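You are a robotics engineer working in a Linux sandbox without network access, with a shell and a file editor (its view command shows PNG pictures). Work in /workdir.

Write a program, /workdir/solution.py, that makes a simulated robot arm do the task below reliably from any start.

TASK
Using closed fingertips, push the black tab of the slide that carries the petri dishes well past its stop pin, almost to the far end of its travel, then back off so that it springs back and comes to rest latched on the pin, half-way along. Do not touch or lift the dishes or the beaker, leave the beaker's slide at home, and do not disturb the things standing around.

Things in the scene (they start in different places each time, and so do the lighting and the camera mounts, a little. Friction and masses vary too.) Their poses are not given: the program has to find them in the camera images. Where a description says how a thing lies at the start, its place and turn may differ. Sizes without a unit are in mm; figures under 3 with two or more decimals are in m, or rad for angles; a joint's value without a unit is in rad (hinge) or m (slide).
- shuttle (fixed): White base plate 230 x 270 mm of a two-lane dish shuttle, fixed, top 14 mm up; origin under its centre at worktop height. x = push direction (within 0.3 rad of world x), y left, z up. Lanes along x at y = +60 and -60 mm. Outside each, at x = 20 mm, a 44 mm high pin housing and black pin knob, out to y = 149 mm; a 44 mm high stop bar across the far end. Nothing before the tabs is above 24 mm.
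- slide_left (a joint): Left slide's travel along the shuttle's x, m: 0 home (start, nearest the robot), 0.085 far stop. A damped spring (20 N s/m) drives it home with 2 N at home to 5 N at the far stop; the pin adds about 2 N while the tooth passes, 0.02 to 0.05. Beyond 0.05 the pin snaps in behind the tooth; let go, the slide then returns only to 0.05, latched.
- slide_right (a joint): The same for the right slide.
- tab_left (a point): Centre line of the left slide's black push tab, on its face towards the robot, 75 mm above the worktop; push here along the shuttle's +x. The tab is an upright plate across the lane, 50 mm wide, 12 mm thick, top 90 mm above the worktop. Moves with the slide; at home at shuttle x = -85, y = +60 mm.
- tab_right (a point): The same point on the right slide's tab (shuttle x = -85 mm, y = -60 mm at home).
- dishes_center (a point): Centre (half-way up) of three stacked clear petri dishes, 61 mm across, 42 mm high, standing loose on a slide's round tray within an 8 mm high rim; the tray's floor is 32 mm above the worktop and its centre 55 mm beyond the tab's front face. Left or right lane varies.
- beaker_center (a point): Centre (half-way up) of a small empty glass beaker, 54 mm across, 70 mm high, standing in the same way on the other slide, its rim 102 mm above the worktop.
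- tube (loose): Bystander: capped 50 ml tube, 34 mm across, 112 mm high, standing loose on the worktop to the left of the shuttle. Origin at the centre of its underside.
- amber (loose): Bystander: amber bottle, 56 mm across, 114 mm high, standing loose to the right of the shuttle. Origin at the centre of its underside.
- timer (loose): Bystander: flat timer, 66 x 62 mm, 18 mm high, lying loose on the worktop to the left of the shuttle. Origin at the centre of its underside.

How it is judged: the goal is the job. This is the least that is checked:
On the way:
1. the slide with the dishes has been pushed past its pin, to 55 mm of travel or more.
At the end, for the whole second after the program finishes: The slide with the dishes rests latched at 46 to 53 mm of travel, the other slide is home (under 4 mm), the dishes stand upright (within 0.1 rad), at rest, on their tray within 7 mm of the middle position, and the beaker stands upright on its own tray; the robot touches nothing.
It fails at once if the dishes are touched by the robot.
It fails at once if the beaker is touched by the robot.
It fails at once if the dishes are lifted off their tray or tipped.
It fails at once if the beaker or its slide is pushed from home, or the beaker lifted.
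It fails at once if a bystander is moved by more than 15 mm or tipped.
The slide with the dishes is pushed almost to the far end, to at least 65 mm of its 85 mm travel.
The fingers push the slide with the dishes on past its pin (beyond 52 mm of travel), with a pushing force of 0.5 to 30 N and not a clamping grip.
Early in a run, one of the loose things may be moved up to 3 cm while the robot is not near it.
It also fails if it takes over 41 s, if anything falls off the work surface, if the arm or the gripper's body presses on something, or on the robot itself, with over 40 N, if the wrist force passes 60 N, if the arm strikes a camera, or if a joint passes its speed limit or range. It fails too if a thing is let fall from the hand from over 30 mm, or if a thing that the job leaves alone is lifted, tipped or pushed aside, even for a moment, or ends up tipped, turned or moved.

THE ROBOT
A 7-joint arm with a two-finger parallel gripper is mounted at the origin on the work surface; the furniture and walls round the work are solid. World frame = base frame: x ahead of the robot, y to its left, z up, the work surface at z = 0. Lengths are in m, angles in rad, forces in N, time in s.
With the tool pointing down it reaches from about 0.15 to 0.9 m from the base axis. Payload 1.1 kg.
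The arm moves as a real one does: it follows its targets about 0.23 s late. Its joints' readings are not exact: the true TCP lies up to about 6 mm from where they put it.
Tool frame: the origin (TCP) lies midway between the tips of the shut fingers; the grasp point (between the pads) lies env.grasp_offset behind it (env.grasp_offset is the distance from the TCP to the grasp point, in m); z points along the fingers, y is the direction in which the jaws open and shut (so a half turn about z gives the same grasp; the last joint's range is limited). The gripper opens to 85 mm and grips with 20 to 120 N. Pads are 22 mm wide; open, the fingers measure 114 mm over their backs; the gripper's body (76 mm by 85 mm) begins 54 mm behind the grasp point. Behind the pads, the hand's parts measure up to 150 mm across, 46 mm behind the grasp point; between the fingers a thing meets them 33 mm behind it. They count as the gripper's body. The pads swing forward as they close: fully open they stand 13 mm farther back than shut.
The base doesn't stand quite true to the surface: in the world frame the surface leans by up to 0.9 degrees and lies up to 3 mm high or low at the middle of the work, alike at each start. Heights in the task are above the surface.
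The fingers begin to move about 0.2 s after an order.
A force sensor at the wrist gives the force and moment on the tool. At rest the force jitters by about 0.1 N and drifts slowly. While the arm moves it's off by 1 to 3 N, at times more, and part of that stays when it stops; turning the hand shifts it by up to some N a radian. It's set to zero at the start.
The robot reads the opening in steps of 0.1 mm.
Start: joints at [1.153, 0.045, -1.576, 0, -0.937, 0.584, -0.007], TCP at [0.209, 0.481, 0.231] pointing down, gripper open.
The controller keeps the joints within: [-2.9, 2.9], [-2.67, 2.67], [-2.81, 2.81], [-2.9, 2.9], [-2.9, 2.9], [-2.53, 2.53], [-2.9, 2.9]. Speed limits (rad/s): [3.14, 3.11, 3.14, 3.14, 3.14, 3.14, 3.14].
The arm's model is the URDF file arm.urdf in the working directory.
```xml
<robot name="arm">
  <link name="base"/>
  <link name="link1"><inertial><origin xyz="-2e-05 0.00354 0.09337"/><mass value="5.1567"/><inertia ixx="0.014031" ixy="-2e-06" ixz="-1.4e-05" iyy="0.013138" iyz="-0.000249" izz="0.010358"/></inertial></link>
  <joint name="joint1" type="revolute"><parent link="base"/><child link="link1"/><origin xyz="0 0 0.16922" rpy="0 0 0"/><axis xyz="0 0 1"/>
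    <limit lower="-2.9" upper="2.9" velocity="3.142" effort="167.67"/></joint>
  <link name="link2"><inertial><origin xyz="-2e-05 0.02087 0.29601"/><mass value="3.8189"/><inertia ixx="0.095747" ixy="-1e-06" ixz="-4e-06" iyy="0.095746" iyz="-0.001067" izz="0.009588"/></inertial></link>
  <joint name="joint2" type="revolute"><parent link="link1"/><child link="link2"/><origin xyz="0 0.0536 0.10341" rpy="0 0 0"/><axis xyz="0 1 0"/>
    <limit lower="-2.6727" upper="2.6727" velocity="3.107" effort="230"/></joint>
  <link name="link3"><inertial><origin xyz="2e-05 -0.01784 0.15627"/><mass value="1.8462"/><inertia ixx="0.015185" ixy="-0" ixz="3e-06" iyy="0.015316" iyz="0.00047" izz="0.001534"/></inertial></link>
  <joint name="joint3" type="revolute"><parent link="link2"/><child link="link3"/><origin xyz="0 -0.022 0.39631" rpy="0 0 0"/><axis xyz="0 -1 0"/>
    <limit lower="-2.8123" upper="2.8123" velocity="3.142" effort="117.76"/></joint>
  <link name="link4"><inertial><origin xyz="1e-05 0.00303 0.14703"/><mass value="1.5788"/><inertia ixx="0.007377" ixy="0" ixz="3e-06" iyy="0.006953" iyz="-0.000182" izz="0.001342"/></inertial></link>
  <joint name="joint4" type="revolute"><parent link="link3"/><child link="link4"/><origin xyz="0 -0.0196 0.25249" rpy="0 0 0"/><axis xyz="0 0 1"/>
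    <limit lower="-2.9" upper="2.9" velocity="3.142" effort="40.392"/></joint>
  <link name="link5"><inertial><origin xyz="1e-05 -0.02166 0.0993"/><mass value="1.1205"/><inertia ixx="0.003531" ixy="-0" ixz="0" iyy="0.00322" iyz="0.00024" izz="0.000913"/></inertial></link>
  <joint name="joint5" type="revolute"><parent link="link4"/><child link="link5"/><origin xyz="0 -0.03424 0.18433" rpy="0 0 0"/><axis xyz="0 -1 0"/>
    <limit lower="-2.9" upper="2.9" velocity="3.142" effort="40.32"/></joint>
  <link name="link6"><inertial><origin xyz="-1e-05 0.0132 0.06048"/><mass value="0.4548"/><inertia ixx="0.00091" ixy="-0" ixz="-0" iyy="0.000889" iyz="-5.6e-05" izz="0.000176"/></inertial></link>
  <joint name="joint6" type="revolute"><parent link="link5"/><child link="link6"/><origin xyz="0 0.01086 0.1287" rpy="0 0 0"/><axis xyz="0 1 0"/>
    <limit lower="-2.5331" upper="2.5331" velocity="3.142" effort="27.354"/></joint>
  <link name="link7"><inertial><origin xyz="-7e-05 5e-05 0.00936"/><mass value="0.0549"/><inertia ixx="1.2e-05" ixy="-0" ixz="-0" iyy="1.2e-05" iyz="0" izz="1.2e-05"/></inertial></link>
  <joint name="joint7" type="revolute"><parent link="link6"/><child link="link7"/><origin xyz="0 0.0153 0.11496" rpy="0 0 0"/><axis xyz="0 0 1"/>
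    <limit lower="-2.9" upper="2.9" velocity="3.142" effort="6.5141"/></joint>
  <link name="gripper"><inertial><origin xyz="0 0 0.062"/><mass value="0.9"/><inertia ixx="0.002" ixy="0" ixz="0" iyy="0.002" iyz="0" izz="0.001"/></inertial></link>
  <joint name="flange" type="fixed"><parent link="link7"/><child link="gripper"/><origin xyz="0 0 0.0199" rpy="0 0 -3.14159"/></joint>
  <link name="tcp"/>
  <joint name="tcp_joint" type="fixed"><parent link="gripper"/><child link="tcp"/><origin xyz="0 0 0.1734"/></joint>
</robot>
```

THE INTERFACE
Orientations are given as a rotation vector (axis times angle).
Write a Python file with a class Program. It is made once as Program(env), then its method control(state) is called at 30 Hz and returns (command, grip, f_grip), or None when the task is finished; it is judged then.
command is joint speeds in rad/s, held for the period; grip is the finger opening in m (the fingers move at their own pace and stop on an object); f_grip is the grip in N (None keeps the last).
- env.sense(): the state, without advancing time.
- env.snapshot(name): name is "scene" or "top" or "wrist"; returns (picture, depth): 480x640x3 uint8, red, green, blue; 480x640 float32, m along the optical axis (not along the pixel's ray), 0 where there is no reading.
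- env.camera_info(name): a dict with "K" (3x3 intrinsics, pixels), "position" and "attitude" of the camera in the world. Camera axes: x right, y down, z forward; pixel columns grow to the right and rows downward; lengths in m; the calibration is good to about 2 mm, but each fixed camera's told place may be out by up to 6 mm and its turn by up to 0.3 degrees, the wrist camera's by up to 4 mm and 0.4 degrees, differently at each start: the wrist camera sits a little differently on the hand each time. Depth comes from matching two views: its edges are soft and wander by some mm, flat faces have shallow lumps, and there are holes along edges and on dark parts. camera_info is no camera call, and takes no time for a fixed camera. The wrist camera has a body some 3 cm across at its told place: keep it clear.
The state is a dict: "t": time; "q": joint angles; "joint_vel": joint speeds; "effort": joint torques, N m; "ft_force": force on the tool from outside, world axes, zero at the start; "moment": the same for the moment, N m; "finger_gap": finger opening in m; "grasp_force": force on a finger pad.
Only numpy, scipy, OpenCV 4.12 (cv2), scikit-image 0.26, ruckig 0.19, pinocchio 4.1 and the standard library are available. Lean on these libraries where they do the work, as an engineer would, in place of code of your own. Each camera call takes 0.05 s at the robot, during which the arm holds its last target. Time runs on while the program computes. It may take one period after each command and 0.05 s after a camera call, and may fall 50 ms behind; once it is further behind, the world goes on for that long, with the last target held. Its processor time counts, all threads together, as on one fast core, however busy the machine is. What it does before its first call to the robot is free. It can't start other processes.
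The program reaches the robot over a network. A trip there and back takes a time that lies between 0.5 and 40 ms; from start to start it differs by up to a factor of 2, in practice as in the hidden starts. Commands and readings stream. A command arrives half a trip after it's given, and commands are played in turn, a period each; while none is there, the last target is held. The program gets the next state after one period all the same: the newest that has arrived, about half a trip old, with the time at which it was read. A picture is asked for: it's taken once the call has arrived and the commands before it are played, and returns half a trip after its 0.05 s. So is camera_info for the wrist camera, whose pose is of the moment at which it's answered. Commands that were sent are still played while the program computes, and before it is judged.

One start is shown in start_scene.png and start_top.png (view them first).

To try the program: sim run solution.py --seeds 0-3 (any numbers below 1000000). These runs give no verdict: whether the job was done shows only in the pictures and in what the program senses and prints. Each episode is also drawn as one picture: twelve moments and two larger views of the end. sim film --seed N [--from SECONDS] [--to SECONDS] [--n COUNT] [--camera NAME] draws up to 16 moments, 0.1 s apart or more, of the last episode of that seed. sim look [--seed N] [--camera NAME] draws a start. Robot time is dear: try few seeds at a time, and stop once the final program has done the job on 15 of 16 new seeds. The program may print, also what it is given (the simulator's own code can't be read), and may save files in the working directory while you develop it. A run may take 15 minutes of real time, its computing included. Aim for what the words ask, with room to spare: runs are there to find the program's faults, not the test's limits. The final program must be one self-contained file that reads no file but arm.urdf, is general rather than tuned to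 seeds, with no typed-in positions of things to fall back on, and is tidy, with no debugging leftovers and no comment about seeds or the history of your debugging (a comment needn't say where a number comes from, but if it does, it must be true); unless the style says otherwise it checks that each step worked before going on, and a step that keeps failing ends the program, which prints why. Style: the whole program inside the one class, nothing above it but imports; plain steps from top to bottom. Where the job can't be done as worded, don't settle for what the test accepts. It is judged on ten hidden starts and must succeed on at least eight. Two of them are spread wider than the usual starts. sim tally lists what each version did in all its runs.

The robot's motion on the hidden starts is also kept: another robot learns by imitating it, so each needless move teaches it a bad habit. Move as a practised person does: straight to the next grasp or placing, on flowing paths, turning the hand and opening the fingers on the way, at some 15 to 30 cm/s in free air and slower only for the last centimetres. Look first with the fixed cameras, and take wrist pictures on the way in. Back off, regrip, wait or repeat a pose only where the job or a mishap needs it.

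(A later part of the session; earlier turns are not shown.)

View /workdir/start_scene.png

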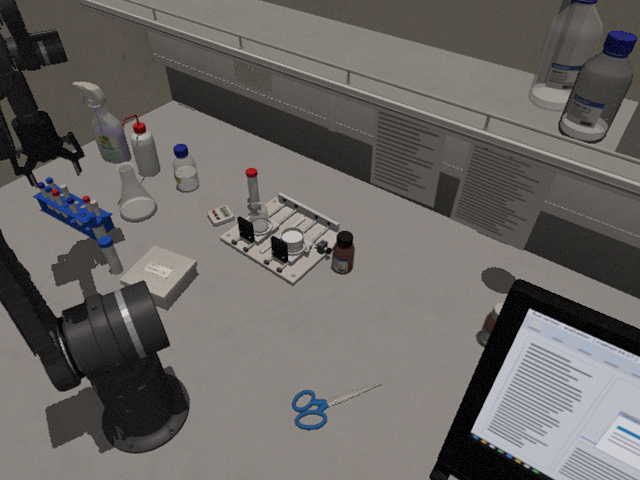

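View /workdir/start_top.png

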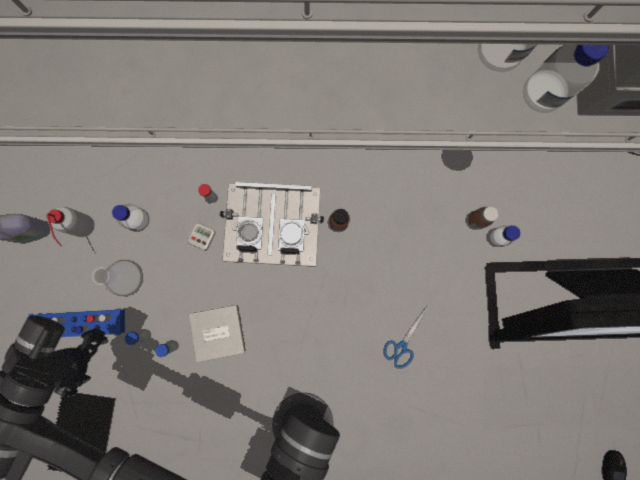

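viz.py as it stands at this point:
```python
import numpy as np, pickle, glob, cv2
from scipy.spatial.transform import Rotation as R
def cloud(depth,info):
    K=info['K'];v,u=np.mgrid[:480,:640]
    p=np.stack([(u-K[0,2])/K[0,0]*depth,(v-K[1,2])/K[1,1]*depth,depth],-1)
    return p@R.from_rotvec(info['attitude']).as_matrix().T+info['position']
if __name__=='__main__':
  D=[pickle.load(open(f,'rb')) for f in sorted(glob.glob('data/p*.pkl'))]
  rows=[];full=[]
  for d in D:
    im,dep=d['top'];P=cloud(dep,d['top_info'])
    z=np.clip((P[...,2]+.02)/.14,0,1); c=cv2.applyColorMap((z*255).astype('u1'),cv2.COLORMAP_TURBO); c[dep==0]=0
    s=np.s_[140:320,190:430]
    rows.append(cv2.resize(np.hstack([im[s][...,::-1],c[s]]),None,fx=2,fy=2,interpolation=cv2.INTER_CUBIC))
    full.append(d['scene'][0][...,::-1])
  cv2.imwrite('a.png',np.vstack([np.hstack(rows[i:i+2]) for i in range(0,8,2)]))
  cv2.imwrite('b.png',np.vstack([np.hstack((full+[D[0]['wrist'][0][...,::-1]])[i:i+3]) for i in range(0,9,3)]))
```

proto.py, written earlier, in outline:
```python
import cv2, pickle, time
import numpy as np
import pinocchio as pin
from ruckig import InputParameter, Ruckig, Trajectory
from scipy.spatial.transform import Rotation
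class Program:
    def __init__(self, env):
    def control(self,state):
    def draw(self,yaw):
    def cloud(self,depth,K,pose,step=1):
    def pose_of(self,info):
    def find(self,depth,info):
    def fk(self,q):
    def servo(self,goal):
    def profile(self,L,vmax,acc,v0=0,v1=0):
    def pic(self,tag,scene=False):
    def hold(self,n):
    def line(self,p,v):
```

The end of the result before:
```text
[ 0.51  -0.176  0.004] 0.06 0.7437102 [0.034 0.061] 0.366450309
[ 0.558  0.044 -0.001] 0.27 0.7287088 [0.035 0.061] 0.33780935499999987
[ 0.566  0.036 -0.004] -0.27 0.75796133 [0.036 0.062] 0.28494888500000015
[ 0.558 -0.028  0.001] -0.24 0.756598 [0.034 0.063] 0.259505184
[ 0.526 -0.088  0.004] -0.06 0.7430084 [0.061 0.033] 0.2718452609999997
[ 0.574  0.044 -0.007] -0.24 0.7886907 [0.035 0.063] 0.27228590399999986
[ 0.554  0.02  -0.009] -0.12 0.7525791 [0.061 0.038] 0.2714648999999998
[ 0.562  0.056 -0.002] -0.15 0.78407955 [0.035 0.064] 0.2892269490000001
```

```bash
cd /workdir; sim run proto.py --seeds 1; ls . pics data
```

```text
seed 1: ran (9.92 s, 0.17 s of it while the program computed)
  peaks (forces smoothed over 0.04 s; joint_speed as a share of its limit): {'wrist_N': 15.14, 'joint_speed': 0.33}
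  printed:
    [ 0.558      0.044     -0.0014197] [ 0.   -0.    0.27] 0.7287088 [np.float64(0.03539279603412228), np.float64(0.060761995276046664)]
seed 1 drawn, picture: /workdir/pics/film_9_1.png
1 run
.:
a.png
arm.urdf
b.png
data
geo.py
pics
probe.py
proto.py
start_scene.png
start_top.png
t1.py
viz.py

data:
p1799216817403680859.pkl
p1799216817528492481.pkl
p1799216817886739554.pkl
p1799216818820378319.pkl
p1799216830005504503.pkl
p1799216830925939283.pkl
p1799216831021900638.pkl
p1799216832827753393.pkl
r1799217023215746888.pkl

pics:
film_9_1.png
```

View /workdir/pics/film_9_1.png

```bash
cd /workdir; cat > t2.py <<'E'
from viz import *
from proto import *
np.set_printoptions(precision=4,suppress=True,linewidth=160)
P=Program(None)
log,pics,info=pickle.load(open(sorted(glob.glob('data/r*.pkl'))[-1],'rb'))
T=pin.SE3(info['T']);C=P.fk(info['q0']).inverse()*P.pose_of(info['wrist'])
for s,q in log[::3]:
    print(round(s['t'],3),T.actInv(P.fk(s['q']).translation),T.actInv(P.fk(q).translation),(T.rotation.T@s['ft_force']).round(1),s['finger_gap'],round(s['grasp_force'],1))
print(log[-1][1],log[-1][0]['q'])
ims=[]
for tag,(im,dep),s0,s,sc in pics:
    print(tag,s0['t'],s['t'])
    W=T.inverse()*P.fk(s['q'])*C
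    p=cloud(dep,dict(K=info['wrist']['K'],attitude=pin.log3(W.rotation),position=W.translation))
    c=cv2.applyColorMap((np.clip((p[...,2]+.01)/.12,0,1)*255).astype('u1'),cv2.COLORMAP_TURBO);c[dep==0]=0
    if tag in('m0.08','m0.04','rest','end','back'): ims.append(np.vstack([im[...,::-1],c]))
cv2.imwrite('a.png',np.hstack(ims[:3]));cv2.imwrite('b.png',np.hstack(ims[3:]))
E
python t2.py
```

View /workdir/a.png

View /workdir/b.png

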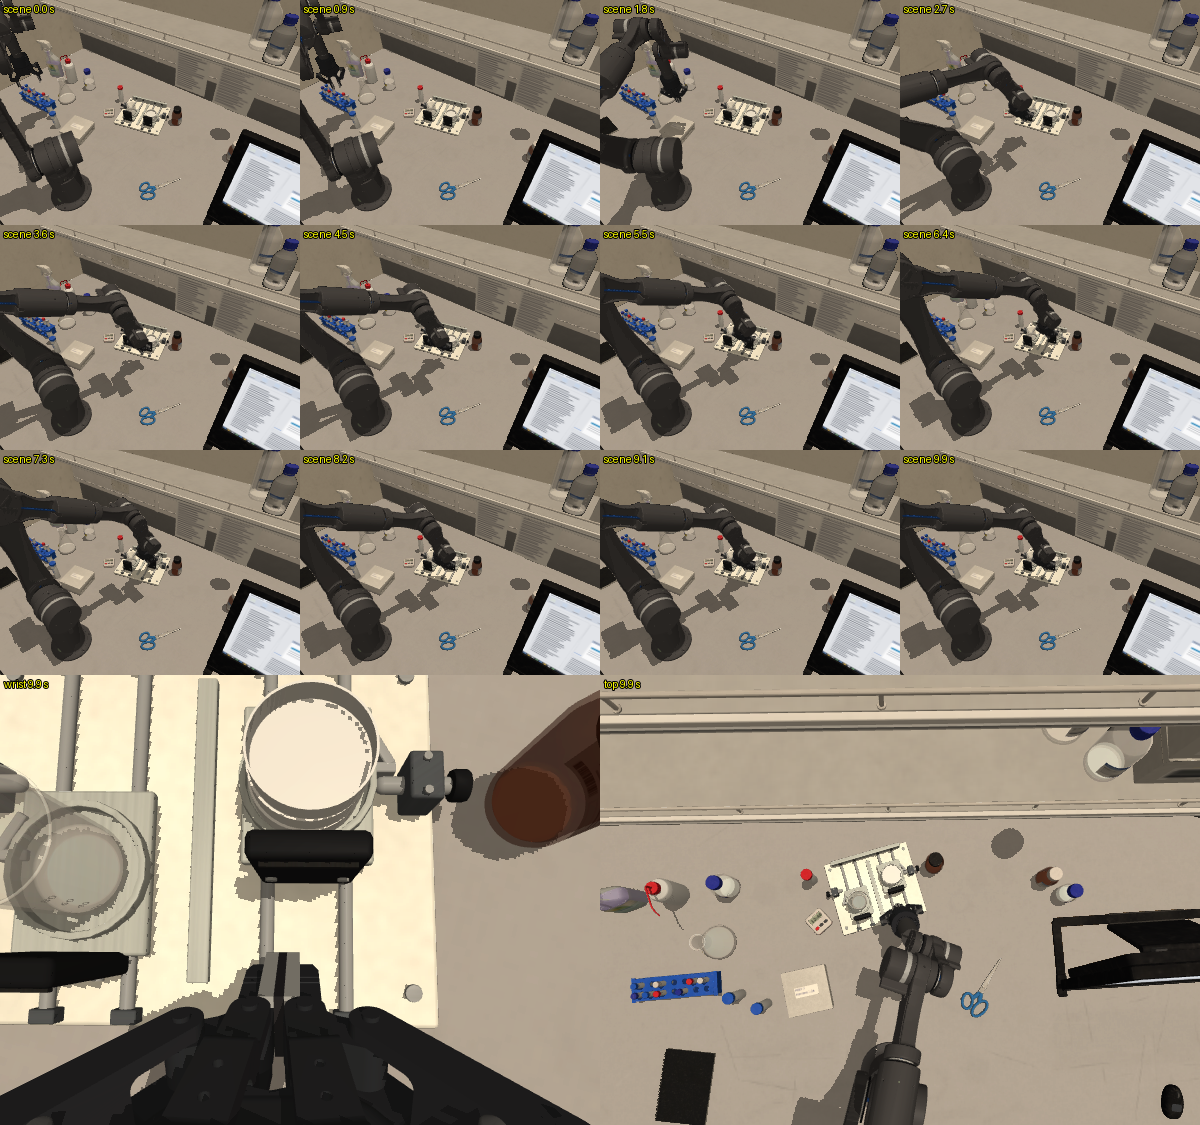

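```text
0.0 [-0.2198  0.5144  0.232 ] [-0.2198  0.5144  0.232 ] [0. 0. 0.] 0.08541 0.0
0.367 [-0.2198  0.5144  0.232 ] [-0.2197  0.5128  0.232 ] [ 0.2 -0.1 -0. ] 0.08541 0.0
0.467 [-0.2198  0.5144  0.2321] [-0.2195  0.5069  0.232 ] [0.  0.2 0. ] 0.08541 0.0
0.567 [-0.2195  0.5139  0.2332] [-0.2191  0.4961  0.2319] [0.5 0.7 0.7] 0.073146 0.0
0.667 [-0.2192  0.5093  0.2335] [-0.2186  0.4803  0.2315] [-0.1  1.1 -0.7] 0.05913 0.0
0.767 [-0.219   0.4997  0.233 ] [-0.2179  0.4597  0.2307] [ 0.6  1.4 -0.6] 0.043946 0.0
0.867 [-0.2187  0.4859  0.2325] [-0.217   0.4343  0.2293] [-0.2  1.  -0.8] 0.028177999999999998 0.0
0.967 [-0.218   0.4676  0.2319] [-0.216   0.4067  0.2273] [ 1.   0.8 -0.3] 0.012264 0.0
1.067 [-0.2168  0.4449  0.231 ] [-0.2149  0.3791  0.2246] [-1.4  0.6  0.2] 0.000146 0.0
1.167 [-0.2156  0.4195  0.2295] [-0.2137  0.3515  0.2214] [-1.8  0.  -1.7] 0.0 0.0
1.267 [-0.2144  0.3928  0.2274] [-0.2125  0.324   0.2177] [0.7 1.  0.5] 0.0 0.0
1.367 [-0.2131  0.3655  0.2246] [-0.2112  0.2966  0.2134] [1.3 0.7 1.7] 0.0 0.0
1.467 [-0.2119  0.3382  0.2212] [-0.2098  0.2693  0.2086] [ 1.   1.3 -1.4] 0.0 0.0
1.567 [-0.2106  0.3108  0.2172] [-0.2083  0.242   0.2033] [-0.3  1.1 -0.7] 0.0 0.0
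1.667 [-0.2092  0.2834  0.2126] [-0.2066  0.2149  0.1975] [-1.8  2.4 -0.2] 0.0 0.0
1.767 [-0.2074  0.2559  0.2075] [-0.2047  0.1879  0.1911] [-1.6  1.5  0.3] 0.0 0.0
1.867 [-0.2052  0.2273  0.202 ] [-0.2026  0.1611  0.1842] [-0.7  0.6  4. ] 0.0 0.0
1.967 [-0.2033  0.2     0.1958] [-0.2002  0.1345  0.1767] [-0.1  2.1  0.7] 0.0 0.0
2.067 [-0.2022  0.1732  0.1887] [-0.1974  0.108   0.1687] [-0.7  0.7 -0.2] 0.0 0.0
2.167 [-0.2012  0.1466  0.1809] [-0.1943  0.0818  0.16  ] [ 0.6  0.9 -1.4] 0.0 0.0
2.267 [-0.1987  0.1205  0.173 ] [-0.1906  0.0559  0.1505] [ 0.7 -0.2  1. ] 0.0 0.0
2.367 [-0.1957  0.0948  0.1645] [-0.1862  0.0305  0.1403] [0.2 0.6 0.6] 0.0 0.0
2.467 [-0.1919  0.0692  0.1566] [-0.1808  0.0057  0.129 ] [-1.  -0.6 -0.1] 0.0 0.0
2.567 [-0.1873  0.0439  0.1476] [-0.1741 -0.0177  0.1167] [-0.6  0.7 -1.5] 0.0 0.0
2.717 [-0.18    0.0083  0.1318] [-0.1664 -0.0368  0.1044] [-0.8 -1.6  0.4] 0.0 0.0
2.817 [-0.1755 -0.0103  0.1224] [-0.1581 -0.0499  0.0934] [-1.9 -0.3  1.7] 0.0 0.0
2.967 [-0.1694 -0.0318  0.1052] [-0.1501 -0.0571  0.0844] [-2.3  0.4 -0.3] 0.0 0.0
3.117 [-0.1613 -0.0463  0.0925] [-0.1437 -0.0596  0.0782] [-0.2 -0.7 -0.2] 0.0 0.0
3.217 [-0.1561 -0.0521  0.0862] [-0.1405 -0.06    0.0754] [-0.3  0.1 -0.7] 0.0 0.0
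3.317 [-0.1504 -0.0561  0.0812] [-0.14  -0.06   0.075] [-1.3  0.4 -0.8] 0.0 0.0
3.417 [-0.1457 -0.0591  0.0783] [-0.14  -0.06   0.075] [-0.1  0.2  0.3] 0.0 0.0
3.517 [-0.1428 -0.0601  0.0768] [-0.14  -0.06   0.075] [-1.4  0.6 -0.4] 0.0 0.0
3.617 [-0.1412 -0.0604  0.0762] [-0.14  -0.06   0.075] [-0.4  0.3 -0.9] 0.0 0.0
3.717 [-0.1404 -0.0604  0.076 ] [-0.14  -0.06   0.075] [-0.9  0.3 -0.6] 0.0 0.0
3.817 [-0.1399 -0.0604  0.0759] [-0.14  -0.06   0.075] [-0.5  0.4 -0.9] 0.0 0.0
3.917 [-0.1397 -0.0604  0.0758] [-0.14  -0.06   0.075] [-1.   0.9 -0.7] 0.0 0.0
4.017 [-0.1396 -0.0603  0.0758] [-0.14  -0.06   0.075] [-1.   0.6 -0.6] 0.0 0.0
4.167 [-0.1396 -0.0603  0.0757] [-0.1385 -0.06    0.0749] [-1.1  0.7 -0.8] 0.0 0.0
4.267 [-0.1393 -0.0603  0.0757] [-0.1337 -0.06    0.0747] [-1.   0.5 -0.5] 0.0 0.0
4.367 [-0.1376 -0.0602  0.0757] [-0.1278 -0.06    0.0745] [-1.2  0.2  0.3] 0.0 0.0
4.467 [-0.1337 -0.0599  0.0758] [-0.1219 -0.06    0.0742] [-1.2  0.2 -0.5] 0.0 0.0
4.567 [-0.1285 -0.0595  0.0756] [-0.116  -0.06    0.0739] [-0.4  0.2 -0.1] 0.0 0.0
4.667 [-0.1234 -0.0598  0.0752] [-0.1101 -0.06    0.0737] [-0.9 -0.4 -0.7] 0.0 0.0
4.767 [-0.1179 -0.06    0.0748] [-0.1042 -0.06    0.0734] [-0.8  0.2 -0.1] 0.0 0.0
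4.867 [-0.1122 -0.0601  0.0745] [-0.0983 -0.06    0.0732] [-0.6  0.2 -0.1] 0.0 0.0
4.967 [-0.1064 -0.0602  0.0743] [-0.0924 -0.06    0.0729] [-1.5 -0.8 -0.2] 0.0 0.0
5.067 [-0.1006 -0.0603  0.074 ] [-0.0865 -0.06    0.0726] [-1.6  0.1 -0.1] 0.0 0.0
5.167 [-0.0947 -0.0603  0.0738] [-0.0805 -0.06    0.0724] [-1.2  0.2  0.2] 0.0 0.0
5.267 [-0.0892 -0.0604  0.0734] [-0.0746 -0.06    0.0721] [-4.5  1.1  3. ] -0.0 1.9
5.367 [-0.0831 -0.0604  0.0733] [-0.0687 -0.06    0.0718] [-5.3  0.9  4. ] -0.0 2.0
5.467 [-0.077  -0.0604  0.0731] [-0.0628 -0.06    0.0716] [-5.5  1.3  4. ] -0.0 2.1
5.567 [-0.0713 -0.0604  0.0728] [-0.0569 -0.06    0.0713] [-7.7  1.7  9.1] -0.0 4.1
5.667 [-0.0656 -0.0604  0.0727] [-0.051  -0.06    0.0711] [-10.7   1.3  10.1] -0.0 4.8
5.767 [-0.0598 -0.0603  0.0725] [-0.0451 -0.06    0.0708] [-11.    1.8  10.1] -0.0 4.8
5.867 [-0.054  -0.0604  0.072 ] [-0.0392 -0.06    0.0705] [-5.4  1.7  4. ] -0.0 2.2
5.967 [-0.0474 -0.0604  0.0718] [-0.0333 -0.06    0.0703] [-6.7  1.9  3.6] -0.0 2.2
6.067 [-0.0415 -0.0605  0.0714] [-0.0285 -0.06    0.0701] [-6.   0.8  6.3] -0.0 2.7
6.167 [-0.0356 -0.0605  0.0714] [-0.027 -0.06   0.07 ] [-6.5  1.2  5.4] -0.0 2.7
6.325 [-0.029  -0.0605  0.071 ] [-0.027 -0.06   0.07 ] [-6.4  1.5  4.6] -0.0 2.6
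6.425 [-0.0272 -0.0605  0.0709] [-0.027 -0.06   0.07 ] [-5.6  1.6  5.2] -0.0 2.5
6.525 [-0.0264 -0.0605  0.0709] [-0.027 -0.06   0.07 ] [-5.6  0.9  4.7] -0.0 2.4
6.625 [-0.0261 -0.0605  0.0709] [-0.027 -0.06   0.07 ] [-5.4  1.4  4.8] -0.0 2.4
6.725 [-0.0261 -0.0605  0.0709] [-0.027 -0.06   0.07 ] [-5.6  1.   5. ] -0.0 2.4
6.925 [-0.0261 -0.0605  0.0709] [-0.0272 -0.06    0.07  ] [-5.5  1.3  4.8] -0.0 2.4
7.025 [-0.0261 -0.0605  0.0709] [-0.0299 -0.06    0.07  ] [-5.7  1.4  4.9] -0.0 2.4
7.125 [-0.0261 -0.0605  0.0709] [-0.0355 -0.06    0.07  ] [-5.5  1.3  5. ] -0.0 2.4
7.225 [-0.0265 -0.0605  0.071 ] [-0.0415 -0.06    0.07  ] [-4.3  1.   1.6] -0.0 1.8
7.325 [-0.0308 -0.0608  0.0707] [-0.0475 -0.06    0.07  ] [-4.   0.9  2.5] -0.0 1.3
7.425 [-0.0374 -0.0609  0.0706] [-0.0535 -0.06    0.07  ] [-3.8 -0.1  1.8] -0.0 1.3
7.525 [-0.0438 -0.0608  0.0707] [-0.0595 -0.06    0.07  ] [-3.9 -0.5  0.7] -0.0 1.2
7.625 [-0.0493 -0.0609  0.0711] [-0.0655 -0.06    0.07  ] [-1.3  0.3 -0.6] 0.0 0.0
7.725 [-0.0556 -0.0607  0.0711] [-0.0715 -0.06    0.07  ] [-0.5 -0.2  0.2] 0.0 0.0
7.825 [-0.0618 -0.0606  0.071 ] [-0.0771 -0.06    0.07  ] [-1.2  1.4  0.9] 0.0 0.0
7.925 [-0.0679 -0.0606  0.0709] [-0.0798 -0.06    0.07  ] [-1.5 -0.4  0.2] 0.0 0.0
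8.025 [-0.0732 -0.0605  0.0709] [-0.08 -0.06  0.07] [-1.   1.1  0.1] 0.0 0.0
8.125 [-0.0766 -0.0605  0.0709] [-0.08 -0.06  0.07] [-0.6  0.1 -0. ] 0.0 0.0
8.225 [-0.0781 -0.0605  0.0709] [-0.08 -0.06  0.07] [-1.   0.4 -0.2] 0.0 0.0
8.325 [-0.0788 -0.0604  0.0708] [-0.08 -0.06  0.07] [-0.9  0.4 -0.1] 0.0 0.0
8.425 [-0.0791 -0.0603  0.0707] [-0.08 -0.06  0.07] [-1.   0.1 -0.2] 0.0 0.0
8.525 [-0.0793 -0.0603  0.0706] [-0.08 -0.06  0.07] [-1.   0.4 -0.3] 0.0 0.0
[-0.2327 -0.1392 -2.1713  0.2579 -0.6765  0.1096 -0.6558] [-0.2324 -0.1392 -2.1701  0.2578 -0.6763  0.1095 -0.6556]
m0.08 2.6 2.65
m0.04 2.8167 2.8667
m0.015 3.0 3.05
rest 4.0167 4.0667
end0 6.2333 6.2917
end 6.7917 6.8417
back 8.525 8.575
```

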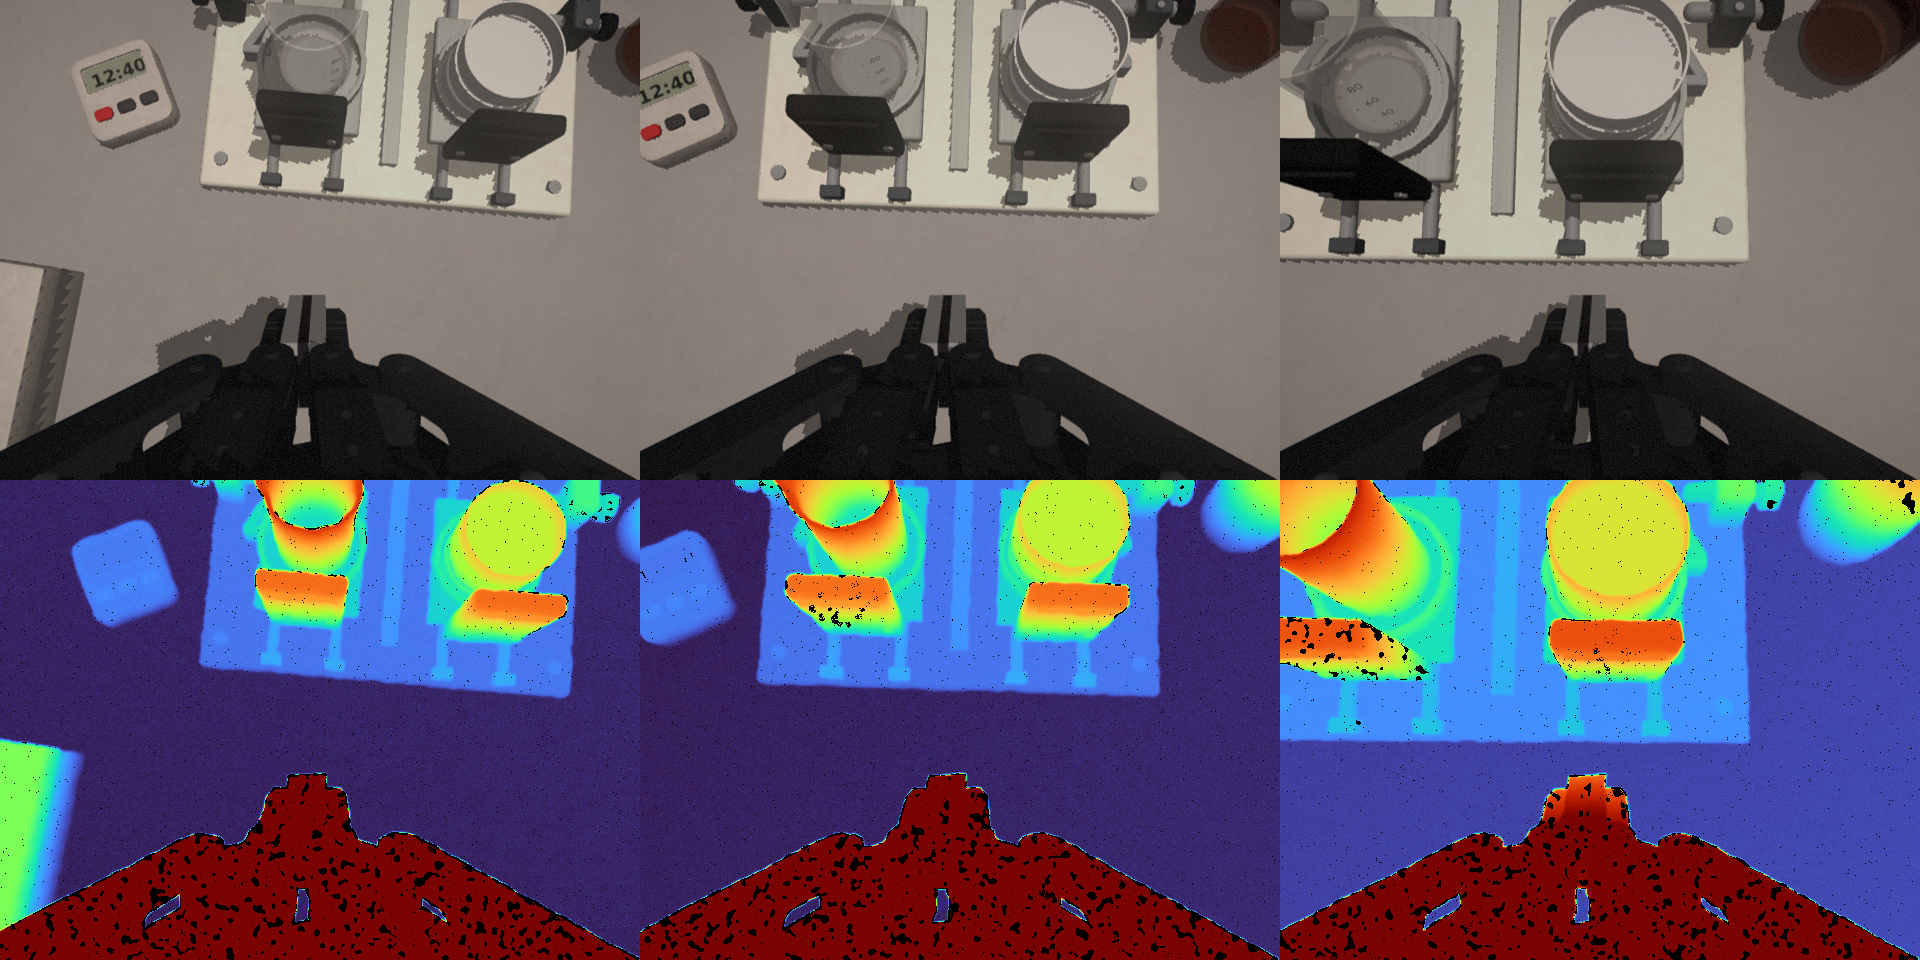

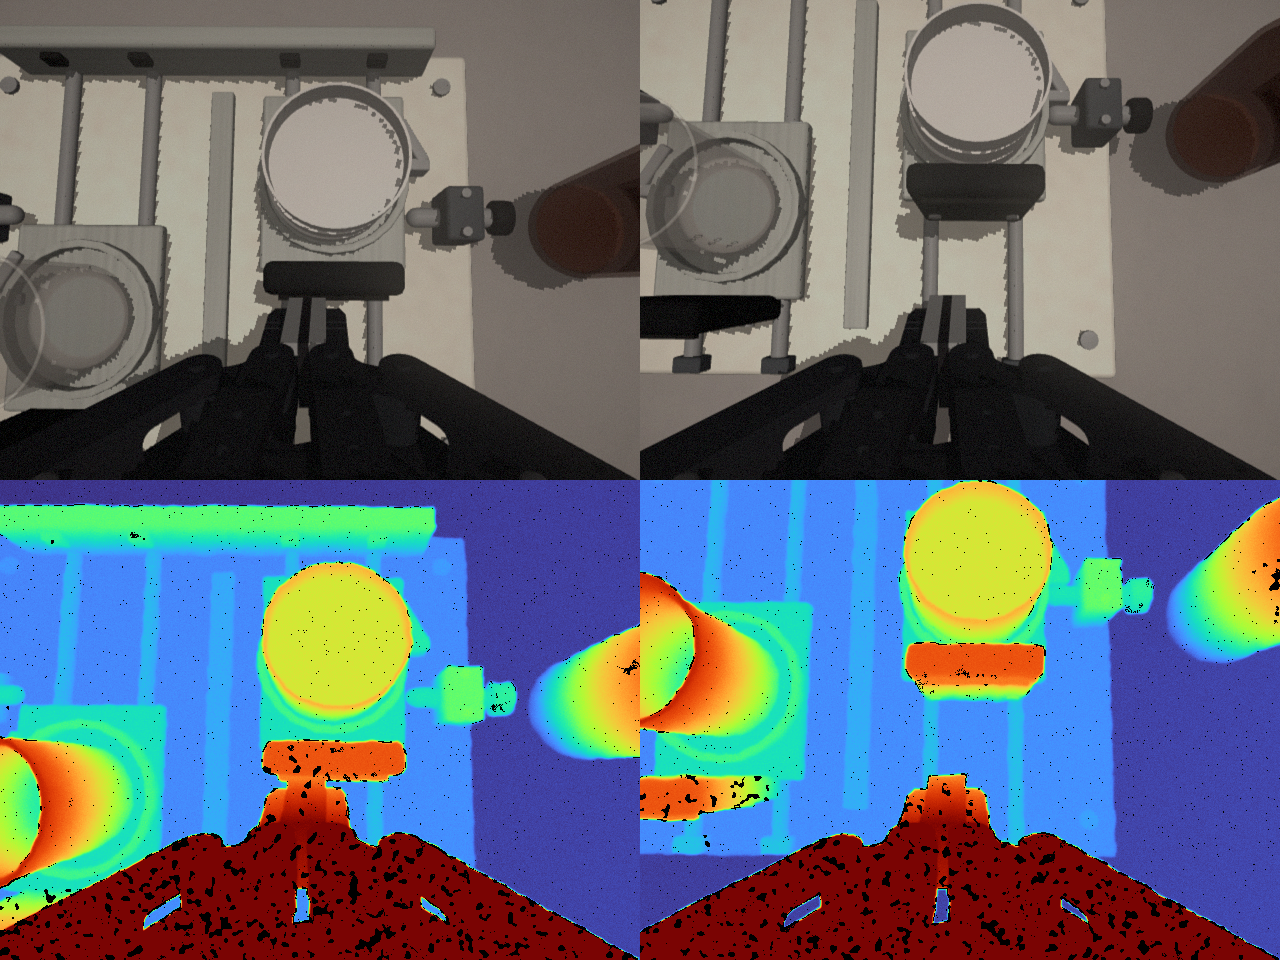

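```bash
cd /workdir; cat > solution.py <<'E'
import cv2
import numpy as np
import pinocchio as pin
from ruckig import InputParameter, OutputParameter, Result, Ruckig, Synchronization
from scipy.interpolate import BPoly, CubicSpline


class Program:
    """Push the slide that carries the dishes past its pin and let it latch.

    The lane frame has the shuttle's axes; its origin is on the worktop under the face of the
    dishes' tab at home. The fingertips keep to one path, a curve that runs out straight along
    the lane. A place on that path is its distance from the tab at home: negative on the way
    in, and equal to the slide's travel while pushing.
    """

    PERIOD = 1 / 30
    CAMERA_TIME = 0.05
    TRIES = 3
    GRIP = 20.0

    # The shuttle and the fingers, m.
    LANE_Y = 0.060
    TAB_X = -0.085
    TAB_TOP = 0.090
    TAB_WIDTH = 0.050
    TAB_THICKNESS = 0.012
    TRAY_X = -0.030
    LATCHED = 0.050
    PAD_HALF_WIDTH = 0.011

    # The height map made from the top camera.
    CELL = 0.004
    MAP_CORNER = np.array([0.15, -0.5])
    MAP_SHAPE = (190, 250)
    YAWS = np.linspace(-0.45, 0.45, 31)

    # The motion. Leaning the hand makes the tips lead and keeps the wrist clear of the shelf.
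    LEAN = np.radians(22)
    PUSH_HEIGHT = 0.075
    LOOK_AT = -0.085
    WAIT_AT = -0.030
    SLOW_FROM = -0.015
    PUSH_TO = 0.077
    FAR_ENOUGH = 0.071
    BACK_TO = 0.025
    FAST = 0.28
    SLOW = 0.065
    TOUCH_FORCE = 0.4
    MAX_FORCE = 22.0
    MAX_JOINT_SPEED = 2.0

    def __init__(self, env):
        cv2.setNumThreads(1)
        self.env = env
        self.model = pin.buildModelFromUrdf("arm.urdf")
        self.data = self.model.createData()
        self.tcp = self.model.getFrameId("tcp")
        self.templates = [self.shuttle_heights(yaw) for yaw in self.YAWS]

        # Axis 0 is the place on the path; axes 1 to 3 shift the path onto the tab as seen.
        self.ruckig = Ruckig(4, self.PERIOD)
        self.motion, self.motion_out = InputParameter(4), OutputParameter(4)
        self.motion.synchronization = Synchronization.No
        self.motion.max_acceleration = [0.5] * 4
        self.motion.max_jerk = [4.0] * 4
        self.tab_home = np.zeros(3)
        self.touch_at = None
        self.blocked = False

        self.state = env.sense()
        self.q_target = np.array(self.state["q"])
        wrist = env.camera_info("wrist")
        self.wrist_K = wrist["K"]
        self.wrist_mount = self.hand_pose(self.q_target).actInv(self.camera_pose(wrist))
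        self.job = self.steps()

    def control(self, state):
        self.state = state
        return next(self.job, None)

    # ---------------------------------------------------------------- the job

    def steps(self):
        # 1. Find the shuttle, and the lane with the dishes, with the top camera.
        for _ in range(self.TRIES):
            self.lane = self.find_lane()
            if self.lane is not None:
                break
        else:
            print("Stopped: the top camera does not show the shuttle and its dishes.")
            return

        # 2. Swing in behind the tab, shutting the fingers, and correct the aim on the way.
        self.plan_path()
        yield from self.move(self.SLOW_FROM, self.FAST, end_speed=self.SLOW,
                             until=lambda: self.target_place() > self.LOOK_AT)
        for _ in range(self.TRIES):
            tab = self.find_tab()
            if tab is not None and np.linalg.norm(tab) < 0.03 and self.state["finger_gap"] < 0.003:
                break
            yield from self.move(self.WAIT_AT, self.FAST)
        else:
            print("Stopped: the wrist camera does not show the tab at home, or the fingers are not shut.")
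            return
        self.tab_home = tab
        yield from self.move(self.SLOW_FROM, self.FAST, end_speed=self.SLOW)

        for _ in range(self.TRIES):
            # 3. Push almost to the far end.
            trouble = yield from self.push()

            # 4. Back off gently, so that the slide meets its pin without jolting the dishes.
            yield from self.move(self.BACK_TO, self.SLOW)

            # 5. See that the slide stayed behind, on its pin.
            travel = self.see_travel()
            if trouble is None and (travel is None or abs(travel - self.LATCHED) > 0.005):
                trouble = "the slide is not seen resting on its pin"
            if trouble is None:
                print(f"Done: the slide is latched at {travel * 1000:.0f} mm.")
                return
            yield from self.move(self.WAIT_AT, self.SLOW)
        print(f"Stopped: {trouble}.")

    def push(self):
        """Push the tab to PUSH_TO, counted from the first touch. Returns what went wrong, or None."""
        self.blocked = False
        if self.touch_at is None:
            yield from self.move(self.PUSH_TO, self.SLOW,
                                 until=lambda: self.touching() or self.hand_place() > 0.012)
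            if not self.touching():
                return "the fingers did not meet the tab"
            self.touch_at = self.hand_place() - self.SLOW * self.PERIOD / 2
        goal = self.PUSH_TO + np.clip(self.touch_at, -0.007, 0.007)
        for _ in range(self.TRIES):
            yield from self.move(goal, self.SLOW, until=self.too_hard)
            if self.blocked:
                return "the slide is blocked"
            travel = self.see_travel()
            if travel is None:
                return "the pushed tab is not seen"
            if travel >= self.FAR_ENOUGH:
                print(f"Pushed to {travel * 1000:.0f} mm.")
                return None
            goal += min(self.PUSH_TO - travel, 0.005)
        return "the slide does not go far enough"

    def touching(self):
        return self.state["grasp_force"] > self.TOUCH_FORCE

    def too_hard(self):
        self.blocked = -self.state["ft_force"] @ self.lane.rotation[:, 0] > self.MAX_FORCE
        return self.blocked

    # ---------------------------------------------------------------- seeing

    def find_lane(self):
        """The lane frame in the world, or None if the picture leaves doubt."""
        info = self.env.camera_info("top")
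        points = self.point_cloud(self.env.snapshot("top")[1], info["K"], self.camera_pose(info))
        cells = np.floor((points[:, :2] - self.MAP_CORNER) / self.CELL).astype(int)
        keep = ((cells >= 0) & (cells < self.MAP_SHAPE)).all(axis=1) & (points[:, 2] < 0.14)
        points, cells = points[keep], cells[keep]

        # Heights above the worktop's plane.
        sample = points[::10]
        basis = np.c_[sample[:, :2], np.ones(len(sample))]
        off_plane = sample[:, 2] - np.median(sample[:, 2])
        for tolerance in (0.012, 0.008, 0.006):
            flat = abs(off_plane) < tolerance
            plane = np.linalg.lstsq(basis[flat], sample[flat, 2], rcond=None)[0]
            off_plane = sample[:, 2] - basis @ plane
        heights = points[:, 2] - points[:, :2] @ plane[:2] - plane[2]
        index = np.ravel_multi_index(cells.T, self.MAP_SHAPE)
        total, count = (
            cv2.GaussianBlur(np.bincount(index, w, np.prod(self.MAP_SHAPE)).reshape(self.MAP_SHAPE), (0, 0), 0.7)
            for w in (heights, np.ones(len(heights))))
        height_map = np.minimum(total / (count + 1e-3), self.TAB_TOP).astype(np.float32)

        # The place and turn at which the shuttle's shape fits them best.
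        scores = np.array([cv2.matchTemplate(height_map, t, cv2.TM_CCOEFF_NORMED) for t in self.templates])
        if scores.max() < 0.6:
            return None
        turn, *corner = np.unravel_index(scores.argmax(), scores.shape)
        centre = self.MAP_CORNER + (corner + np.array(self.templates[0].shape) / 2) * self.CELL
        rotation = (pin.rpy.rpyToMatrix(plane[1], -plane[0], 0)
                    @ pin.rpy.rpyToMatrix(0, 0, self.YAWS[turn]))
        origin = np.r_[centre, centre @ plane[:2] + plane[2]]

        # The stack of dishes is high in the middle; the open beaker shows its floor there.
        x, y, z = ((points - origin) @ rotation).T
        middles = [z[np.hypot(x - self.TRAY_X, y - side * self.LANE_Y) < 0.014] for side in (1, -1)]
        if min(map(len, middles)) < 10:
            return None
        difference = np.median(middles[0]) - np.median(middles[1])
        if abs(difference) < 0.012:
            return None
        return pin.SE3(rotation, origin + rotation @ [self.TAB_X, np.sign(difference) * self.LANE_Y, 0])

    def shuttle_heights(self, yaw):
        """A rough height map of the shuttle turned by yaw, with both lanes alike."""
        u, v = (np.mgrid[-90:90, -100:100] + 0.5) * self.CELL / 2
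        x = np.cos(yaw) * u + np.sin(yaw) * v
        y = abs(np.cos(yaw) * v - np.sin(yaw) * u)
        across = abs(y - self.LANE_Y)
        heights = np.zeros(x.shape, np.float32)
        heights[(abs(x) < 0.115) & (y < 0.135)] = 0.014  # plate
        heights[(abs(x - 0.105) < 0.006) & (y < 0.11)] = 0.044  # stop bar
        heights[(abs(x - 0.020) < 0.011) & (abs(y - 0.129) < 0.02)] = 0.044  # pins
        heights[(abs(x + 0.035) < 0.045) & (across < 0.038)] = 0.032  # slides
        heights[np.hypot(x - self.TRAY_X, across) < 0.03] = 0.060  # loads
        heights[(x > self.TAB_X) & (x < self.TAB_X + self.TAB_THICKNESS)
                & (across < self.TAB_WIDTH / 2)] = self.TAB_TOP
        return cv2.resize(heights, None, fx=0.5, fy=0.5, interpolation=cv2.INTER_AREA)

    def find_tab(self):
        """How far the wrist camera shows the tab from the lane frame's origin (x, y, z), or None."""
        depth = self.env.snapshot("wrist")[1]
        after = self.env.sense()
        hand = self.lane.actInv(self.hand_pose(after["q"] - self.CAMERA_TIME * after["joint_vel"]))
        points = self.point_cloud(depth, self.wrist_K, self.wrist_mount, step=2)
        points = points[points[:, 0] > self.PAD_HALF_WIDTH + 0.004]  # ahead of the fingers
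        points = points @ hand.rotation.T + hand.translation
        x, y, z = (points - self.tab_home).T
        points = points[(x > -0.025) & (x < 0.12) & (abs(y) < 0.05) & (abs(z - self.TAB_TOP) < 0.02)]
        if len(points) < 150:
            return None

        # The tab's top is the highest thing in the lane, and the fingers never hide its far edge.
        top = points[points[:, 2] > np.sort(points[:, 2])[-100] - 0.004]
        near, far = np.percentile(top[:, 0], [10, 98])
        right, left = np.percentile(top[:, 1], [1, 99])
        if abs(left - right - self.TAB_WIDTH) > 0.012 or far - near > 2 * self.TAB_THICKNESS:
            return None
        return np.array([far - self.TAB_THICKNESS, (left + right) / 2, np.median(top[:, 2]) - self.TAB_TOP])

    def see_travel(self):
        """The slide's travel as the wrist camera shows it, or None."""
        for _ in range(self.TRIES):
            tab = self.find_tab()
            if tab is not None:
                return tab[0] - self.tab_home[0]
        return None

    @staticmethod
    def camera_pose(info):
        return pin.SE3(pin.exp3(np.array(info["attitude"])), np.array(info["position"]))

    @staticmethod
    def point_cloud(depth, K, pose, step=1):
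        row, column = np.nonzero(depth[::step, ::step])
        row, column = row * step, column * step
        rays = np.c_[(column - K[0, 2]) / K[0, 0], (row - K[1, 2]) / K[1, 1], np.ones(len(row))]
        return (rays * depth[row, column, None]) @ pose.rotation.T + pose.translation

    # ---------------------------------------------------------------- moving

    def plan_path(self):
        """Lay the path from where the hand is: high over the bench, then down into the lane."""
        start = self.lane.actInv(self.hand_pose(self.q_target))
        self.push_attitude = pin.rpy.rpyToMatrix(np.pi, -self.LEAN, 0)
        self.turn = pin.log3(start.rotation @ self.push_attitude.T)
        tip_edge = self.push_attitude[:, 0] * self.PAD_HALF_WIDTH
        self.at_tab = np.array([0, 0, self.PUSH_HEIGHT]) - tip_edge

        end = self.at_tab + [self.SLOW_FROM, 0, 0]
        behind = end + [-0.09, 0, 0.06]
        half_way = start.translation + (behind - start.translation) * [0.5, 0.5, 0]
        handles = np.array([start.translation, half_way, behind, end + [-0.04, 0, 0], end])
        curve = BPoly(handles[:, None], [0, 1])(np.linspace(0, 1, 100))
        length = np.r_[0, np.cumsum(np.linalg.norm(np.diff(curve, axis=0), axis=1))]
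        self.start_place = self.SLOW_FROM - length[-1]
        self.curve = CubicSpline(self.start_place + length, curve)
        self.motion.current_position = [self.start_place, 0, 0, 0]

    def path_pose(self, place, shift):
        """The hand's pose in the world at a place on the path."""
        position = self.curve(place) if place < self.SLOW_FROM else self.at_tab + [place, 0, 0]
        left = np.clip((self.WAIT_AT - place) / (self.WAIT_AT - self.start_place), 0, 1)
        attitude = pin.exp3(self.turn * left ** 2 * (3 - 2 * left)) @ self.push_attitude
        return self.lane * pin.SE3(attitude, position + shift)

    def move(self, place, speed, end_speed=0.0, until=lambda: False):
        """Go along the path: through place at end_speed, or to it until the lagging arm arrives."""
        self.motion.target_position = [place, *self.tab_home]
        self.motion.target_velocity = [end_speed, 0, 0, 0]
        self.motion.max_velocity = [speed, 0.08, 0.08, 0.08]
        result = Result.Working
        while result == Result.Working:
            if until() or (end_speed and self.target_place() >= place):
                return
            result = self.ruckig.update(self.motion, self.motion_out)
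            self.motion_out.pass_to_input(self.motion)
            now, *shift = self.motion.current_position
            yield self.command(self.path_pose(now, shift))
        deadline = self.state["t"] + 0.4
        while not (end_speed or until() or abs(self.hand_place() - place) < 0.0015 or self.state["t"] > deadline):
            yield np.zeros(7), 0.0, self.GRIP

    def command(self, pose):
        """The command that takes the arm's target to pose in one period, with the fingers shut."""
        q = self.q_target.copy()
        for _ in range(3):
            hand = self.hand_pose(q)
            error = np.r_[pose.translation - hand.translation, pin.log3(pose.rotation @ hand.rotation.T)]
            J = pin.computeFrameJacobian(self.model, self.data, q, self.tcp, pin.LOCAL_WORLD_ALIGNED)
            q += J.T @ np.linalg.solve(J @ J.T + 1e-5 * np.eye(6), error)
        speeds = (q - self.q_target) / self.PERIOD
        speeds /= max(1, abs(speeds).max() / self.MAX_JOINT_SPEED)
        self.q_target += speeds * self.PERIOD
        return speeds, 0.0, self.GRIP

    def hand_pose(self, q):
        pin.framesForwardKinematics(self.model, self.data, q)
        return self.data.oMf[self.tcp].copy()

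    def target_place(self):
        return self.motion.current_position[0]

    def hand_place(self):
        """The hand's place on the straight part of the path, by its joint readings."""
        position = self.lane.actInv(self.hand_pose(self.state["q"]).translation)
        return (position - self.at_tab - self.tab_home)[0]
E
cat > t3.py <<'E'
import pickle,glob,time,numpy as np,pinocchio as pin
from solution import Program
np.set_printoptions(precision=4,suppress=True,linewidth=160)
log,pics,info=pickle.load(open(sorted(glob.glob('data/r*.pkl'))[0],'rb'))
class E:
    st=log[0][0];im=info['topim']
    def sense(s):return s.st
    def camera_info(s,n):return info[n]
    def snapshot(s,n):return s.im
e=E();P=Program(e);P.lane=P.find_lane();print(P.lane)
for tag,im,s0,s,sc in pics:
    e.im=im;e.st=s;t=time.process_time();print(tag,P.find_tab(),time.process_time()-t)
P.plan_path()
for s,q in log:
    P.state=s
    if 5.1<s['t']<5.3 or 7.4<s['t']<7.7:print(s['t'],P.hand_place(),s['grasp_force'])
# kinematics over a wide range of poses
for x in(.44,.5,.56,.63):
  for y in(-.28,0,.2):
    for yaw in(-.36,.36):
      e.st=log[0][0];P=Program(e);P.lane=pin.SE3(pin.rpy.rpyToMatrix(0,0,yaw),np.array([x-.085,y,0]));P.plan_path()
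      Q=[];V=[]
      for g in(P.move(-.015,.28,.065),P.move(.077,.065,until=lambda:P.target_place()>.0769)):
        for c in g:Q.append(P.q_target.copy());V.append(c[0])
      Q=np.array(Q);W=[]
      for q in Q:
          P.hand_pose(q);W.append([m.translation.copy() for m in P.data.oMi][5:]+[P.data.oMf[P.tcp].translation.copy()])
      W=np.array(W)
      print(x,y,yaw,Q.min(0).round(2),Q.max(0).round(2),abs(np.array(V)).max().round(2),'rmin',np.hypot(W[...,0],W[...,1]).min(0).round(2),'xmax',W[...,0].max(0).round(2))
E
python t3.py
```

```text
  R =
   0.963764   -0.266744  0.00248835
   0.266727    0.963755  0.00577305
-0.00393809 -0.00490015     0.99998
  p =     0.492085   -0.0364971 -0.000790949

m0.08 [-0.0039 -0.0081 -0.0025] 0.03214891899999994
m0.04 [-0.0031 -0.0085 -0.002 ] 0.01796337200000009
m0.015 [-0.0044 -0.0086 -0.003 ] 0.03045598500000013
rest [-0.0036 -0.0083 -0.0028] 0.030198534000000166
end0 [ 0.059  -0.0078 -0.003 ] 0.020521061000000174
end [ 0.0652 -0.0078 -0.003 ] 0.006014994000000051
back [ 0.0462 -0.0081 -0.0029] 0.006010509999999858
5.1333 -0.001757514197855893 0.0
5.1667 0.00020730526384206242 0.0
5.2 0.0019785876048268158 1.4185335952788591
5.2333 0.003747957322472035 1.8854186497628689
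5.2667 0.0056726819174346375 1.8646068032830954
7.425 0.05747495174271712 1.2565855449065566
7.4583 0.05535475263644138 1.2092129001393914
7.4917 0.053225145659962836 1.1852126056328416
7.525 0.05113363394287322 1.1513697914779186
7.5583 0.04931652242422805 0.0
7.5917 0.04756134454478853 0.0
7.625 0.045612370938964183 0.0
7.6583 0.043541118706299495 0.0
7.6917 0.04143783562025929 0.0
0.44 -0.28 -0.36 [-0.92 -1.01 -2.43 -0.1  -1.25  0.11 -0.69] [ 1.15  0.05 -1.58  0.26 -0.64  0.58  0.12] 1.75 rmin [0.09 0.16 0.19 0.24] xmax [0.24 0.3  0.35 0.42]
0.44 -0.28 0.36 [-1.17 -0.94 -2.33 -0.01 -1.25  0.3  -1.68] [ 1.15  0.05 -1.58  0.43 -0.71  0.58 -0.01] 1.99 rmin [0.11 0.17 0.2  0.24] xmax [0.23 0.3  0.35 0.42]
0.44 0 -0.36 [ 0.11 -0.83 -2.51 -0.32 -1.13  0.04 -0.02] [ 1.15  0.05 -1.58  0.   -0.8   0.58  1.  ] 1.09 rmin [0.15 0.2  0.23 0.28] xmax [0.26 0.31 0.35 0.42]
0.44 0 0.36 [-0.45 -1.   -2.53 -0.04 -1.18  0.12 -0.89] [ 1.15  0.05 -1.58  0.3  -0.73  0.58  0.01] 1.94 rmin [0.1  0.16 0.2  0.26] xmax [0.25 0.31 0.35 0.42]
0.44 0.2 -0.36 [ 0.7  -0.36 -2.28 -0.43 -0.98  0.16 -0.01] [ 1.15  0.05 -1.58  0.   -0.8   0.58  1.56] 2.0 rmin [0.29 0.33 0.34 0.37] xmax [0.27 0.32 0.35 0.42]
0.44 0.2 0.36 [ 0.55 -0.7  -2.45 -0.15 -1.01  0.04 -0.02] [ 1.15  0.05 -1.58  0.   -0.7   0.58  0.41] 0.8 rmin [0.18 0.24 0.27 0.34] xmax [0.27 0.32 0.35 0.42]
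0.5 -0.28 -0.36 [-0.76 -0.86 -2.37 -0.08 -1.17  0.09 -0.51] [ 1.15  0.05 -1.58  0.2  -0.62  0.58  0.05] 1.28 rmin [0.14 0.2  0.23 0.28] xmax [0.3  0.36 0.41 0.48]
0.5 -0.28 0.36 [-1.03 -0.82 -2.28 -0.01 -1.18  0.29 -1.57] [ 1.15  0.07 -1.58  0.43 -0.68  0.58 -0.01] 1.59 rmin [0.15 0.21 0.23 0.27] xmax [0.29 0.36 0.41 0.48]
0.5 0 -0.36 [ 0.09 -0.66 -2.42 -0.3  -1.05  0.05 -0.03] [ 1.15  0.05 -1.58  0.   -0.73  0.58  0.87] 0.92 rmin [0.19 0.25 0.28 0.33] xmax [0.32 0.37 0.41 0.48]
0.5 0 0.36 [-0.33 -0.8  -2.43 -0.03 -1.09  0.11 -0.82] [ 1.15  0.05 -1.58  0.29 -0.68  0.58 -0.01] 1.39 rmin [0.15 0.21 0.25 0.31] xmax [0.31 0.37 0.41 0.48]
0.5 0.2 -0.36 [ 0.6  -0.29 -2.2  -0.42 -0.96  0.16 -0.02] [ 1.15  0.05 -1.58  0.   -0.74  0.58  1.43] 1.89 rmin [0.31 0.36 0.38 0.41] xmax [0.33 0.38 0.41 0.48]
0.5 0.2 0.36 [ 0.46 -0.55 -2.36 -0.1  -0.98  0.03 -0.04] [ 1.15  0.05 -1.58  0.   -0.66  0.58  0.24] 0.72 rmin [0.22 0.28 0.32 0.38] xmax [0.33 0.38 0.41 0.48]
0.56 -0.28 -0.36 [-0.64 -0.72 -2.3  -0.07 -1.11  0.08 -0.37] [ 1.15  0.13 -1.58  0.15 -0.6   0.58 -0.01] 1.02 rmin [0.18 0.24 0.27 0.31] xmax [0.36 0.42 0.47 0.54]
0.56 -0.28 0.36 [-0.91 -0.7  -2.23 -0.01 -1.13  0.3  -1.46] [ 1.15  0.18 -1.58  0.43 -0.65  0.58 -0.01] 1.33 rmin [0.18 0.24 0.27 0.3 ] xmax [0.34 0.42 0.47 0.54]
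0.56 0 -0.36 [ 0.07 -0.51 -2.31 -0.29 -1.01  0.07 -0.04] [ 1.15  0.05 -1.58  0.   -0.68  0.58  0.79] 0.8 rmin [0.24 0.29 0.32 0.37] xmax [0.38 0.43 0.47 0.54]
0.56 0 0.36 [-0.26 -0.64 -2.33 -0.02 -1.04  0.11 -0.77] [ 1.15  0.05 -1.58  0.29 -0.65  0.58 -0.01] 1.1 rmin [0.2  0.26 0.3  0.35] xmax [0.37 0.43 0.47 0.54]
0.56 0.2 -0.36 [ 0.52 -0.22 -2.1  -0.42 -0.95  0.18 -0.03] [ 1.15  0.1  -1.58  0.   -0.7   0.58  1.33] 1.65 rmin [0.34 0.4  0.41 0.45] xmax [0.38 0.44 0.47 0.54]
0.56 0.2 0.36 [ 0.4  -0.42 -2.26 -0.06 -0.97  0.04 -0.05] [ 1.15  0.05 -1.58  0.   -0.63  0.58  0.12] 0.61 rmin [0.27 0.32 0.36 0.42] xmax [0.39 0.44 0.47 0.54]
0.63 -0.28 -0.36 [-0.54 -0.58 -2.21 -0.06 -1.06  0.09 -0.24] [ 1.15  0.26 -1.58  0.1  -0.58  0.58 -0.01] 0.85 rmin [0.22 0.28 0.31 0.35] xmax [0.42 0.49 0.54 0.61]
0.63 -0.28 0.36 [-0.79 -0.58 -2.16 -0.01 -1.08  0.31 -1.35] [ 1.15  0.31 -1.58  0.42 -0.63  0.58 -0.01] 1.11 rmin [0.22 0.28 0.3  0.34] xmax [0.41 0.49 0.54 0.61]
0.63 0 -0.36 [ 0.06 -0.38 -2.18 -0.28 -0.98  0.08 -0.05] [ 1.15  0.13 -1.58  0.   -0.64  0.58  0.74] 0.7 rmin [0.29 0.34 0.37 0.41] xmax [0.44 0.5  0.54 0.61]
0.63 0 0.36 [-0.21 -0.48 -2.21 -0.01 -1.    0.12 -0.73] [ 1.15  0.12 -1.58  0.28 -0.62  0.58 -0.01] 0.89 rmin [0.25 0.31 0.34 0.39] xmax [0.43 0.5  0.54 0.61]
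0.63 0.2 -0.36 [ 0.45 -0.14 -1.98 -0.4  -0.95  0.2  -0.04] [ 1.15  0.24 -1.58  0.   -0.66  0.58  1.22] 1.4 rmin [0.38 0.44 0.45 0.49] xmax [0.45 0.51 0.54 0.61]
0.63 0.2 0.36 [ 0.34 -0.29 -2.13 -0.04 -0.96  0.06 -0.08] [ 1.15  0.19 -1.58  0.01 -0.6   0.58  0.02] 0.57 rmin [0.31 0.37 0.41 0.46] xmax [0.45 0.5  0.54 0.61]
```

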